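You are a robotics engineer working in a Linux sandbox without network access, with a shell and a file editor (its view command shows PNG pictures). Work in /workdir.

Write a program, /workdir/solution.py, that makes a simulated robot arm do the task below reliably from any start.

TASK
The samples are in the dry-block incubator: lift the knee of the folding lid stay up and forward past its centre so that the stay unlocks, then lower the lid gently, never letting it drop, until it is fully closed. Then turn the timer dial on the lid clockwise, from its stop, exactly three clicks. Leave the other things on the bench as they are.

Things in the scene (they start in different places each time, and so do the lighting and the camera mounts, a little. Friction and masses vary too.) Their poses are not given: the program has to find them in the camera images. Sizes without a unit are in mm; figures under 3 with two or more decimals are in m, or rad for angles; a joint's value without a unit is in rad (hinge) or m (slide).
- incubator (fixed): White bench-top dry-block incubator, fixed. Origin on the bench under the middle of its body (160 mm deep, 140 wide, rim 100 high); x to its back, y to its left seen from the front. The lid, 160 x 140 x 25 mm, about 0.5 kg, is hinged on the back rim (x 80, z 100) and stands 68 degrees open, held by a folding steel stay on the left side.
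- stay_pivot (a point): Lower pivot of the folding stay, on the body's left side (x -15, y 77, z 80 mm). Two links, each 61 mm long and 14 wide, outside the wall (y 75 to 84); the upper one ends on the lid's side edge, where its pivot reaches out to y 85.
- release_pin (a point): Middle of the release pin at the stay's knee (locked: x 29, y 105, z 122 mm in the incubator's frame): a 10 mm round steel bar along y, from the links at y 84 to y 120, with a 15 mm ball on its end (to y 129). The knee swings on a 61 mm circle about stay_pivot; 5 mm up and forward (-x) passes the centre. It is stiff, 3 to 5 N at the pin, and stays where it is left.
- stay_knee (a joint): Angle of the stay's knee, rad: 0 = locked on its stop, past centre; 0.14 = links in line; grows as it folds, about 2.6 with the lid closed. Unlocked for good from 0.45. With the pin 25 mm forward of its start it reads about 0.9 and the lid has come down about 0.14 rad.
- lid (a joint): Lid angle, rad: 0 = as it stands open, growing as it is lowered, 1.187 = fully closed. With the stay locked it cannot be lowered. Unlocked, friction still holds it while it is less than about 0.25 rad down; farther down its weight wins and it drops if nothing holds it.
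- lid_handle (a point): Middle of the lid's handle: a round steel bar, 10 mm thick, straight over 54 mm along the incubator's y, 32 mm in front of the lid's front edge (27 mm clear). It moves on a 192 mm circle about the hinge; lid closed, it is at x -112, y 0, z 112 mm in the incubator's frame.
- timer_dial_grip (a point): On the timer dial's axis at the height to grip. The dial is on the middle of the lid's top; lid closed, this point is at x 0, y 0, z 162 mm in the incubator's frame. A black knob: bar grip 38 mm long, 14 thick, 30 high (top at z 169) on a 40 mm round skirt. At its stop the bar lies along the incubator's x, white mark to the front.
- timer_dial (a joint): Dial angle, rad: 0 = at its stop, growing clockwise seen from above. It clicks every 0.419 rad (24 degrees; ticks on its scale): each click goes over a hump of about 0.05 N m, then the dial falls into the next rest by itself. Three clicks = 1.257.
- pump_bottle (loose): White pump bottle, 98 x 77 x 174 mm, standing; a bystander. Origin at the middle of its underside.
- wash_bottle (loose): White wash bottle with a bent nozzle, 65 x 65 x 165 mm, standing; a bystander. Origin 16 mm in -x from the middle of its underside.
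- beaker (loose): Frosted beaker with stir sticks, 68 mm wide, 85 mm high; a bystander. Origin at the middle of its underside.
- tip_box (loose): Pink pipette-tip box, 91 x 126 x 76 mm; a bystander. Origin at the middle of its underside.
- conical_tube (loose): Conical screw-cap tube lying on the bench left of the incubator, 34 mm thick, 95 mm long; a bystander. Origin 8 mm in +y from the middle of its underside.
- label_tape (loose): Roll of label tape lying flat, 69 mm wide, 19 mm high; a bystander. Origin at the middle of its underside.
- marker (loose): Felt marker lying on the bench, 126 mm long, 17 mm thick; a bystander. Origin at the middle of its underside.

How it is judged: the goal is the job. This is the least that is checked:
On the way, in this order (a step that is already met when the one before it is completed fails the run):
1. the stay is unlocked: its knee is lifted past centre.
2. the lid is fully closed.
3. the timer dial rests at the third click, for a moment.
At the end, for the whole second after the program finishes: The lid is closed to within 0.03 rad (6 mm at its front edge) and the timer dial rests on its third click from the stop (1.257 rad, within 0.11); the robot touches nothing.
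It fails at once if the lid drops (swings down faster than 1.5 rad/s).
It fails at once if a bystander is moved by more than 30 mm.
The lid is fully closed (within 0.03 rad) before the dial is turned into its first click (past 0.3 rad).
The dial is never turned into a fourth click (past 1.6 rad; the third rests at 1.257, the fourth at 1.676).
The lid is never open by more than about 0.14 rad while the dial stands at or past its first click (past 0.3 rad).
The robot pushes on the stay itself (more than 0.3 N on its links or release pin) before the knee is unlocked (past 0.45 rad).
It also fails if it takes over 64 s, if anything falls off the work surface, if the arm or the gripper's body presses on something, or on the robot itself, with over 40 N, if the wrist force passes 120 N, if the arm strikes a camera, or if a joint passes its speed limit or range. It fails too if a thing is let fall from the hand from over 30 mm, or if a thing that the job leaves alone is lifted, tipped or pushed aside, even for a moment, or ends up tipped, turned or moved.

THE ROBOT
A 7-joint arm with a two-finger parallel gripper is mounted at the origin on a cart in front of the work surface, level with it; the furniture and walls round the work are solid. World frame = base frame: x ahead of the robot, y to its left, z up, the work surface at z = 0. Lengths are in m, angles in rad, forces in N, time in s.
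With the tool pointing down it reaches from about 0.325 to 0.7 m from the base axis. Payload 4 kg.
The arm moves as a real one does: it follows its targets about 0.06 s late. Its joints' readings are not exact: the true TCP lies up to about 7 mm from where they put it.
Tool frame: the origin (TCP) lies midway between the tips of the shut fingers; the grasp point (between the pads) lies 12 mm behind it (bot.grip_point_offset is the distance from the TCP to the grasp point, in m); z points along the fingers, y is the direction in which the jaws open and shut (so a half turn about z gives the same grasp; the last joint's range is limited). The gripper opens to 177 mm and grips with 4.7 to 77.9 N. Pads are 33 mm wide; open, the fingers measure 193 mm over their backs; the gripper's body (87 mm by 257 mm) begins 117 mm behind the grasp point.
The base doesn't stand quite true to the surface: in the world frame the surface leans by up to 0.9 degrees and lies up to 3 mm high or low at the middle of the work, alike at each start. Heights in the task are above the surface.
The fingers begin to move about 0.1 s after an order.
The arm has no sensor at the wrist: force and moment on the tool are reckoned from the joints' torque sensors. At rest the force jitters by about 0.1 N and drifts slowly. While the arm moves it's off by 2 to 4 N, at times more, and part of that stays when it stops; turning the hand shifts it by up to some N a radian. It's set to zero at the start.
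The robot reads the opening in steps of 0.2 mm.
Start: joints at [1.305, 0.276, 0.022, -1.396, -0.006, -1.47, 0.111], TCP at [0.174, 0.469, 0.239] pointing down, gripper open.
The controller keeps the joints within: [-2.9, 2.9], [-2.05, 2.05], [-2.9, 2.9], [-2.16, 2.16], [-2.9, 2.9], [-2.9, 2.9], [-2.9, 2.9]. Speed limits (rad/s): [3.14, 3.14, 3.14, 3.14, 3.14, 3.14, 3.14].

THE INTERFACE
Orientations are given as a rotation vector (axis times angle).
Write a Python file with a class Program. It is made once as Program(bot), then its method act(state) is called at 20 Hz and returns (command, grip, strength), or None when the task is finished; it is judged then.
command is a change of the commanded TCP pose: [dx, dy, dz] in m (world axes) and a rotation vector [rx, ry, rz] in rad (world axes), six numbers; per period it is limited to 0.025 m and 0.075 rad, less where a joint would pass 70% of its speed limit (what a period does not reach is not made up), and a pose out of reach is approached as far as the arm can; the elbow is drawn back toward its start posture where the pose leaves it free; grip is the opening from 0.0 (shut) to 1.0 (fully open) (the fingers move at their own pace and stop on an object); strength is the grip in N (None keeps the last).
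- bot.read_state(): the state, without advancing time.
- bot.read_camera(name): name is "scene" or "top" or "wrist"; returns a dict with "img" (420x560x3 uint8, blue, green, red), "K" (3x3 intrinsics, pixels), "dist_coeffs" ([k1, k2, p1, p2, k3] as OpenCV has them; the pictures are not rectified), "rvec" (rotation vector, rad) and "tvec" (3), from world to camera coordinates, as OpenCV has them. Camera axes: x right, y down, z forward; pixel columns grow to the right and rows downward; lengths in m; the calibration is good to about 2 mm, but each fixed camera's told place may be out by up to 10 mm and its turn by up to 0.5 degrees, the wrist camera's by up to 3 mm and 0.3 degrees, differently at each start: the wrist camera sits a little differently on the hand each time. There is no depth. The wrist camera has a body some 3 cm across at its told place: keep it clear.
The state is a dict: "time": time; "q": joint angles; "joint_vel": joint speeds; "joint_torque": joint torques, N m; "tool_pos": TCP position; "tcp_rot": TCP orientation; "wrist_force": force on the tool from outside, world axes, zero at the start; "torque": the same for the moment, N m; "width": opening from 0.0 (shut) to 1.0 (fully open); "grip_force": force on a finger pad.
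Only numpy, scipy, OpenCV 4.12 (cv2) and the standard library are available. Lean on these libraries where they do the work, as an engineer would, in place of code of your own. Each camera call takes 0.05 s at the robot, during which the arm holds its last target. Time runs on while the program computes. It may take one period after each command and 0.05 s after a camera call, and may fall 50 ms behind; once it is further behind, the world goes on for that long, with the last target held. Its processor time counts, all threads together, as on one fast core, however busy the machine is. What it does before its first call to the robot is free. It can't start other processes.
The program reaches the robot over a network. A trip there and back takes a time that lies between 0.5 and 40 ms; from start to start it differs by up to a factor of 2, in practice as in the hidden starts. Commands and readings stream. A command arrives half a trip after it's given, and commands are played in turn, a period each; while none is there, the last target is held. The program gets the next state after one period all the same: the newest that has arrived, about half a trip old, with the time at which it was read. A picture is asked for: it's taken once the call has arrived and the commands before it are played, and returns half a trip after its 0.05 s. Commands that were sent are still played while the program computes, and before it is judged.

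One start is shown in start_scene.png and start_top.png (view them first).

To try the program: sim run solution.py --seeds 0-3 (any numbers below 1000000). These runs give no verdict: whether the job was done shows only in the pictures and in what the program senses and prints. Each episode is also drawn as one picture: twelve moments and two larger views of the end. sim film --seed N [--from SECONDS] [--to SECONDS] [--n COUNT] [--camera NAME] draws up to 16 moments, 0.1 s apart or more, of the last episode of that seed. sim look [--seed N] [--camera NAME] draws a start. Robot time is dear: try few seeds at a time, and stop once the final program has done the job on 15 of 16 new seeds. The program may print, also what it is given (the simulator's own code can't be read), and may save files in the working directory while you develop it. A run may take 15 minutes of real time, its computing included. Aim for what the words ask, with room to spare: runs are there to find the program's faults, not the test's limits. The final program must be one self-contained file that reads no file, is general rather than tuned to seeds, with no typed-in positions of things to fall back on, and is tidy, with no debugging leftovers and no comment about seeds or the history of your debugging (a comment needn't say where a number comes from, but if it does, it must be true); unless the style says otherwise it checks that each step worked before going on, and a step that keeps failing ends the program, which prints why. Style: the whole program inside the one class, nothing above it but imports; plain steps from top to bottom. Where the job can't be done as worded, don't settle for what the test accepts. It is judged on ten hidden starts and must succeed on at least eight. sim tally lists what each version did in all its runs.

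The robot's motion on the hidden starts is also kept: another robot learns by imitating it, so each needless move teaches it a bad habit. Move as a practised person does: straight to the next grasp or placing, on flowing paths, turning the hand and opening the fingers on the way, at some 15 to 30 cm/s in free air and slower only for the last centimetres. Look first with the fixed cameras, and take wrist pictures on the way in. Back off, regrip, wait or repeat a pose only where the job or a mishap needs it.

View /workdir/start_scene.png

View /workdir/start_top.png

```bash
cd /workdir; ls -la; sim --help; sim run --help; sim look --help; sim film --help; nproc; python3 -c "import cv2,scipy,numpy;print(cv2.__version__,scipy.__version__,numpy.__version__)"
```

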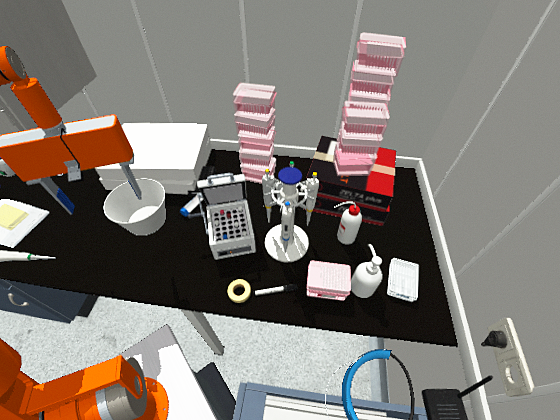

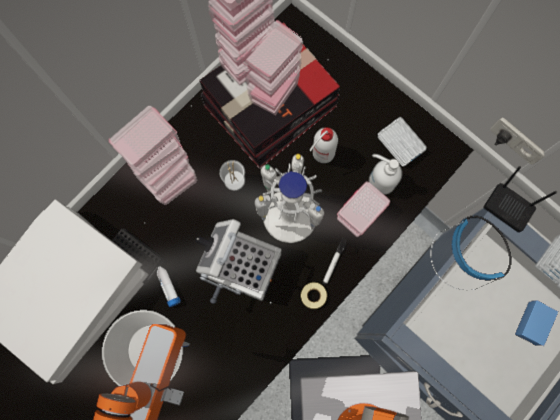

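```text
total 764
drwxr-xr-x  3 agent agent   4096 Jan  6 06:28 .
drwxr-xr-x 23 root  root    4096 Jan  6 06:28 ..
drwxr-xr-x  2 agent agent   4096 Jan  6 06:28 pics
-rw-r--r--  1 agent agent 412159 Jan  1  1970 start_scene.png
-rw-r--r--  1 agent agent 352450 Jan  1  1970 start_top.png
usage: sim [-h] {run,look,film,tally} ...

positional arguments:
  {run,look,film,tally}

options:
  -h, --help            show this help message and exit
usage: sim run [-h] [--seeds SEEDS] [--film] program

positional arguments:
  program

options:
  -h, --help     show this help message and exit
  --seeds SEEDS
  --film
usage: sim look [-h] [--seed SEED] [--camera CAMERA]

options:
  -h, --help       show this help message and exit
  --seed SEED
  --camera CAMERA
usage: sim film [-h] [--seed SEED] [--from START] [--to STOP] [--n N]
                [--camera CAMERA]

options:
  -h, --help       show this help message and exit
  --seed SEED
  --from START
  --to STOP
  --n N
  --camera CAMERA
4
4.12.0 1.16.1 2.3.5
```

```bash
cd /workdir; mkdir -p d; cat > grab.py <<'E'
import numpy as np, cv2, pickle, os, time
class Program:
    def __init__(s,bot):
        s.bot=bot
        print([a for a in dir(bot) if not a.startswith('_')], bot.grip_point_offset)
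    def act(s,st):
        d={n:s.bot.read_camera(n) for n in ('scene','top','wrist')}
        d['st']=st
        n=len([f for f in os.listdir('/workdir/d') if f.startswith('g')])
        np.set_printoptions(precision=4,suppress=True)
        pickle.dump(d,open('/workdir/d/g%d.pkl'%n,'wb'))
        print(n)
        if n==0:
            print(st)
            for k in ('scene','top','wrist'): print(k,{a:b for a,b in d[k].items() if a!='img'})
        return None
E
sim run grab.py --seeds 0-0; ls d pics; sim tally
```

```text
seed 0: ran (1.46 s)
  peaks (forces smoothed over 0.04 s; joint_speed as a share of its limit): {'wrist_N': 0.09, 'joint_speed': 0.0}
  printed:
    ['MotionError', 'grip_point_offset', 'read_camera', 'read_state'] 0.0115
    0
    {'time': 0.0, 'q': array([ 1.3067,  0.2798,  0.0261, -1.3963, -0.0062, -1.4678,  0.1117]), 'joint_vel': array([-0.0034, -0.0013, -0.0027,  0.0002,  0.0011,  0.0042,  0.0006]), 'joint_torque': array([ -0.1959, -21.537 ,  -1.0334,  15.376 ,  -1.6237,   0.0027,
             0.0144]), 'tool_pos': array([0.1716, 0.4707, 0.2363]), 'tcp_rot': array([ 2.5737,  1.8003, -0.0038]), 'wrist_force': array([0., 0., 0.]), 'torque': array([-0.0019, -0.0012, -0.0029]), 'grip_force': 0.0, 'width': 0.9998647125140925}
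    scene {'K': array([[278.6794,   0.    , 278.5813],
           [  0.    , 278.6794, 208.0881],
           [  0.    ,   0.    ,   1.    ]]), 'dist_coeffs': array([-0.0415,  0.    ,  0.    ,  0.    ,  0.    ]), 'rvec': array([ 2.3424, -0.8066,  0.2447]), 'tvec': array([-0.3156,  0.4918,  0.6826])}
    top {'K': array([[536.2968,   0.    , 278.6159],
           [  0.    , 536.2968, 210.0467],
           [  0.    ,   0.    ,   1.    ]]), 'dist_coeffs': array([-0.1265,  0.    ,  0.    ,  0.    ,  0.    ]), 'rvec': array([ 2.1034, -2.1191,  0.2176]), 'tvec': array([0.2196, 0.5994, 1.3725])}
    wrist {'K': array([[453.6907,   0.    , 282.0443],
           [  0.    , 453.6907, 212.0037],
           [  0.    ,   0.    ,   1.    ]]), 'dist_coeffs': array([-0.1454,  0.    ,  0.    ,  0.    ,  0.    ]), 'rvec': array([-2.8758,  0.5073,  0.0588]), 'tvec': array([0.0059, 0.4604, 0.5763])}
1 run
d:
g0.pkl

pics:
version 1, grab.py: 1 runs, on seeds 0; peak wrist force 0 N, highest fall 0 mm, largest shift of a thing to be left alone 0 mm
The program as it stands hasn't run.
```

```bash
cd /workdir; sim run grab.py --seeds 1-7 | grep -v print; cat > v.py <<'E'
import pickle,cv2,numpy as np
from scipy.spatial.transform import Rotation as R
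np.set_printoptions(precision=4,suppress=True)
D=[pickle.load(open(f'd/g{i}.pkl','rb')) for i in range(8)]
for d in D:
    for k in ('scene','top','wrist'):
        c=d[k];r=R.from_rotvec(c['rvec']).as_matrix();p=-r.T@c['tvec']
        if k=='wrist':
            T=R.from_rotvec(d['st']['tcp_rot']).as_matrix()
            print(k,T.T@(p-d['st']['tool_pos']),(T.T@r.T).ravel(),c['K'][0,0])
        else: print(k,p,c['K'][0,0])
    print(d['st']['tool_pos'],d['st']['q'])
print(T)
cv2.imwrite('a.png',np.vstack([np.hstack([cv2.resize(D[i*4+j]['top']['img'][130:350,120:360],None,fx=2,fy=2,interpolation=cv2.INTER_CUBIC) for j in range(4)]) for i in range(2)]))
cv2.imwrite('b.png',np.vstack([np.hstack([cv2.resize(D[i*4+j]['scene']['img'][140:310,160:320],None,fx=3,fy=3,interpolation=cv2.INTER_CUBIC) for j in range(4)]) for i in range(2)]))
cv2.imwrite('c.png',D[0]['wrist']['img'])
E
python3 v.py; ls pics
```

View /workdir/a.png

View /workdir/b.png

View /workdir/c.png

```text
seed 1: ran (1.45 s)
  peaks (forces smoothed over 0.04 s; joint_speed as a share of its limit): {'wrist_N': 0.09, 'joint_speed': 0.0}
    ['MotionError', 'grip_point_offset', 'read_camera', 'read_state'] 0.0115
    2
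seed 2: ran (1.46 s)
  peaks (forces smoothed over 0.04 s; joint_speed as a share of its limit): {'wrist_N': 0.09, 'joint_speed': 0.0}
    ['MotionError', 'grip_point_offset', 'read_camera', 'read_state'] 0.0115
    1
seed 3: ran (1.46 s)
  peaks (forces smoothed over 0.04 s; joint_speed as a share of its limit): {'wrist_N': 0.09, 'joint_speed': 0.0}
    ['MotionError', 'grip_point_offset', 'read_camera', 'read_state'] 0.0115
    3
seed 4: ran (1.45 s)
  peaks (forces smoothed over 0.04 s; joint_speed as a share of its limit): {'wrist_N': 0.09, 'joint_speed': 0.0}
    ['MotionError', 'grip_point_offset', 'read_camera', 'read_state'] 0.0115
    4
seed 5: ran (1.46 s)
  peaks (forces smoothed over 0.04 s; joint_speed as a share of its limit): {'wrist_N': 0.09, 'joint_speed': 0.0}
    ['MotionError', 'grip_point_offset', 'read_camera', 'read_state'] 0.0115
    6
seed 6: ran (1.46 s)
  peaks (forces smoothed over 0.04 s; joint_speed as a share of its limit): {'wrist_N': 0.09, 'joint_speed': 0.0}
    ['MotionError', 'grip_point_offset', 'read_camera', 'read_state'] 0.0115
    5
seed 7: ran (1.46 s)
  peaks (forces smoothed over 0.04 s; joint_speed as a share of its limit): {'wrist_N': 0.09, 'joint_speed': 0.0}
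    ['MotionError', 'grip_point_offset', 'read_camera', 'read_state'] 0.0115
    7
7 run
scene [ 0.2429 -0.2441  0.83  ] 278.6794125402861
top [0.3056 0.2134 1.4671] 536.2967785675193
wrist [ 0.0756 -0.0057 -0.2233] [ 0.0007 -0.9754 -0.2202  1.      0.0008 -0.0002  0.0003 -0.2202  0.9754] 453.69069199676665
[0.1716 0.4707 0.2363] [ 1.3067  0.2798  0.0261 -1.3963 -0.0062 -1.4678  0.1117]
scene [ 0.2369 -0.2412  0.8346] 278.6794125402861
top [0.2903 0.1947 1.4927] 536.2967785675193
wrist [ 0.0756 -0.0057 -0.2233] [ 0.0007 -0.9754 -0.2203  1.      0.0007 -0.0002  0.0003 -0.2203  0.9754] 453.69069199676665
[0.1716 0.4707 0.2363] [ 1.3068  0.2799  0.0261 -1.3963 -0.0062 -1.4677  0.1117]
scene [ 0.2608 -0.2245  0.8288] 278.6794125402861
top [0.3004 0.2043 1.4594] 536.2967785675193
wrist [ 0.0756 -0.0057 -0.2233] [ 0.0007 -0.9754 -0.2202  1.      0.0007 -0.0002  0.0003 -0.2202  0.9754] 453.69069199676665
[0.1716 0.4707 0.2363] [ 1.3067  0.2799  0.0261 -1.3963 -0.0062 -1.4677  0.1117]
scene [ 0.2478 -0.2286  0.8392] 278.6794125402861
top [0.305  0.1946 1.4868] 536.2967785675193
wrist [ 0.0756 -0.0057 -0.2233] [ 0.0007 -0.9754 -0.2202  1.      0.0008 -0.0002  0.0003 -0.2202  0.9754] 453.69069199676665
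[0.1715 0.4707 0.2363] [ 1.3067  0.2799  0.0261 -1.3963 -0.0062 -1.4677  0.1117]
scene [ 0.2539 -0.2191  0.8541] 278.6794125402861
top [0.3033 0.2019 1.4542] 536.2967785675193
wrist [ 0.0756 -0.0057 -0.2233] [ 0.0007 -0.9754 -0.2202  1.      0.0007 -0.0002  0.0003 -0.2202  0.9754] 453.69069199676665
[0.1716 0.4707 0.2363] [ 1.3067  0.2799  0.0261 -1.3963 -0.0062 -1.4677  0.1117]
scene [ 0.2616 -0.2129  0.8548] 278.6794125402861
top [0.2852 0.1835 1.4892] 536.2967785675193
wrist [ 0.0756 -0.0057 -0.2233] [ 0.0007 -0.9754 -0.2203  1.      0.0008 -0.0002  0.0004 -0.2203  0.9754] 453.69069199676665
[0.1716 0.4707 0.2363] [ 1.3067  0.2798  0.0261 -1.3963 -0.0062 -1.4677  0.1117]
scene [ 0.2517 -0.2139  0.8296] 278.6794125402861
top [0.2791 0.2013 1.4855] 536.2967785675193
wrist [ 0.0756 -0.0057 -0.2233] [ 0.0007 -0.9755 -0.2202  1.      0.0007 -0.0002  0.0003 -0.2202  0.9755] 453.69069199676665
[0.1715 0.4706 0.2363] [ 1.3067  0.2798  0.0261 -1.3964 -0.0062 -1.4678  0.1117]
scene [ 0.2278 -0.2341  0.8245] 278.6794125402861
top [0.3007 0.2111 1.4572] 536.2967785675193
wrist [ 0.0756 -0.0057 -0.2234] [ 0.0007 -0.9755 -0.2202  1.      0.0008 -0.0002  0.0003 -0.2202  0.9755] 453.69069199676665
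[0.1716 0.4706 0.2363] [ 1.3067  0.2799  0.0261 -1.3964 -0.0062 -1.4678  0.1117]
[[ 0.3429  0.9394 -0.0016]
 [ 0.9394 -0.3429 -0.002 ]
 [-0.0024 -0.0008 -1.    ]]
```

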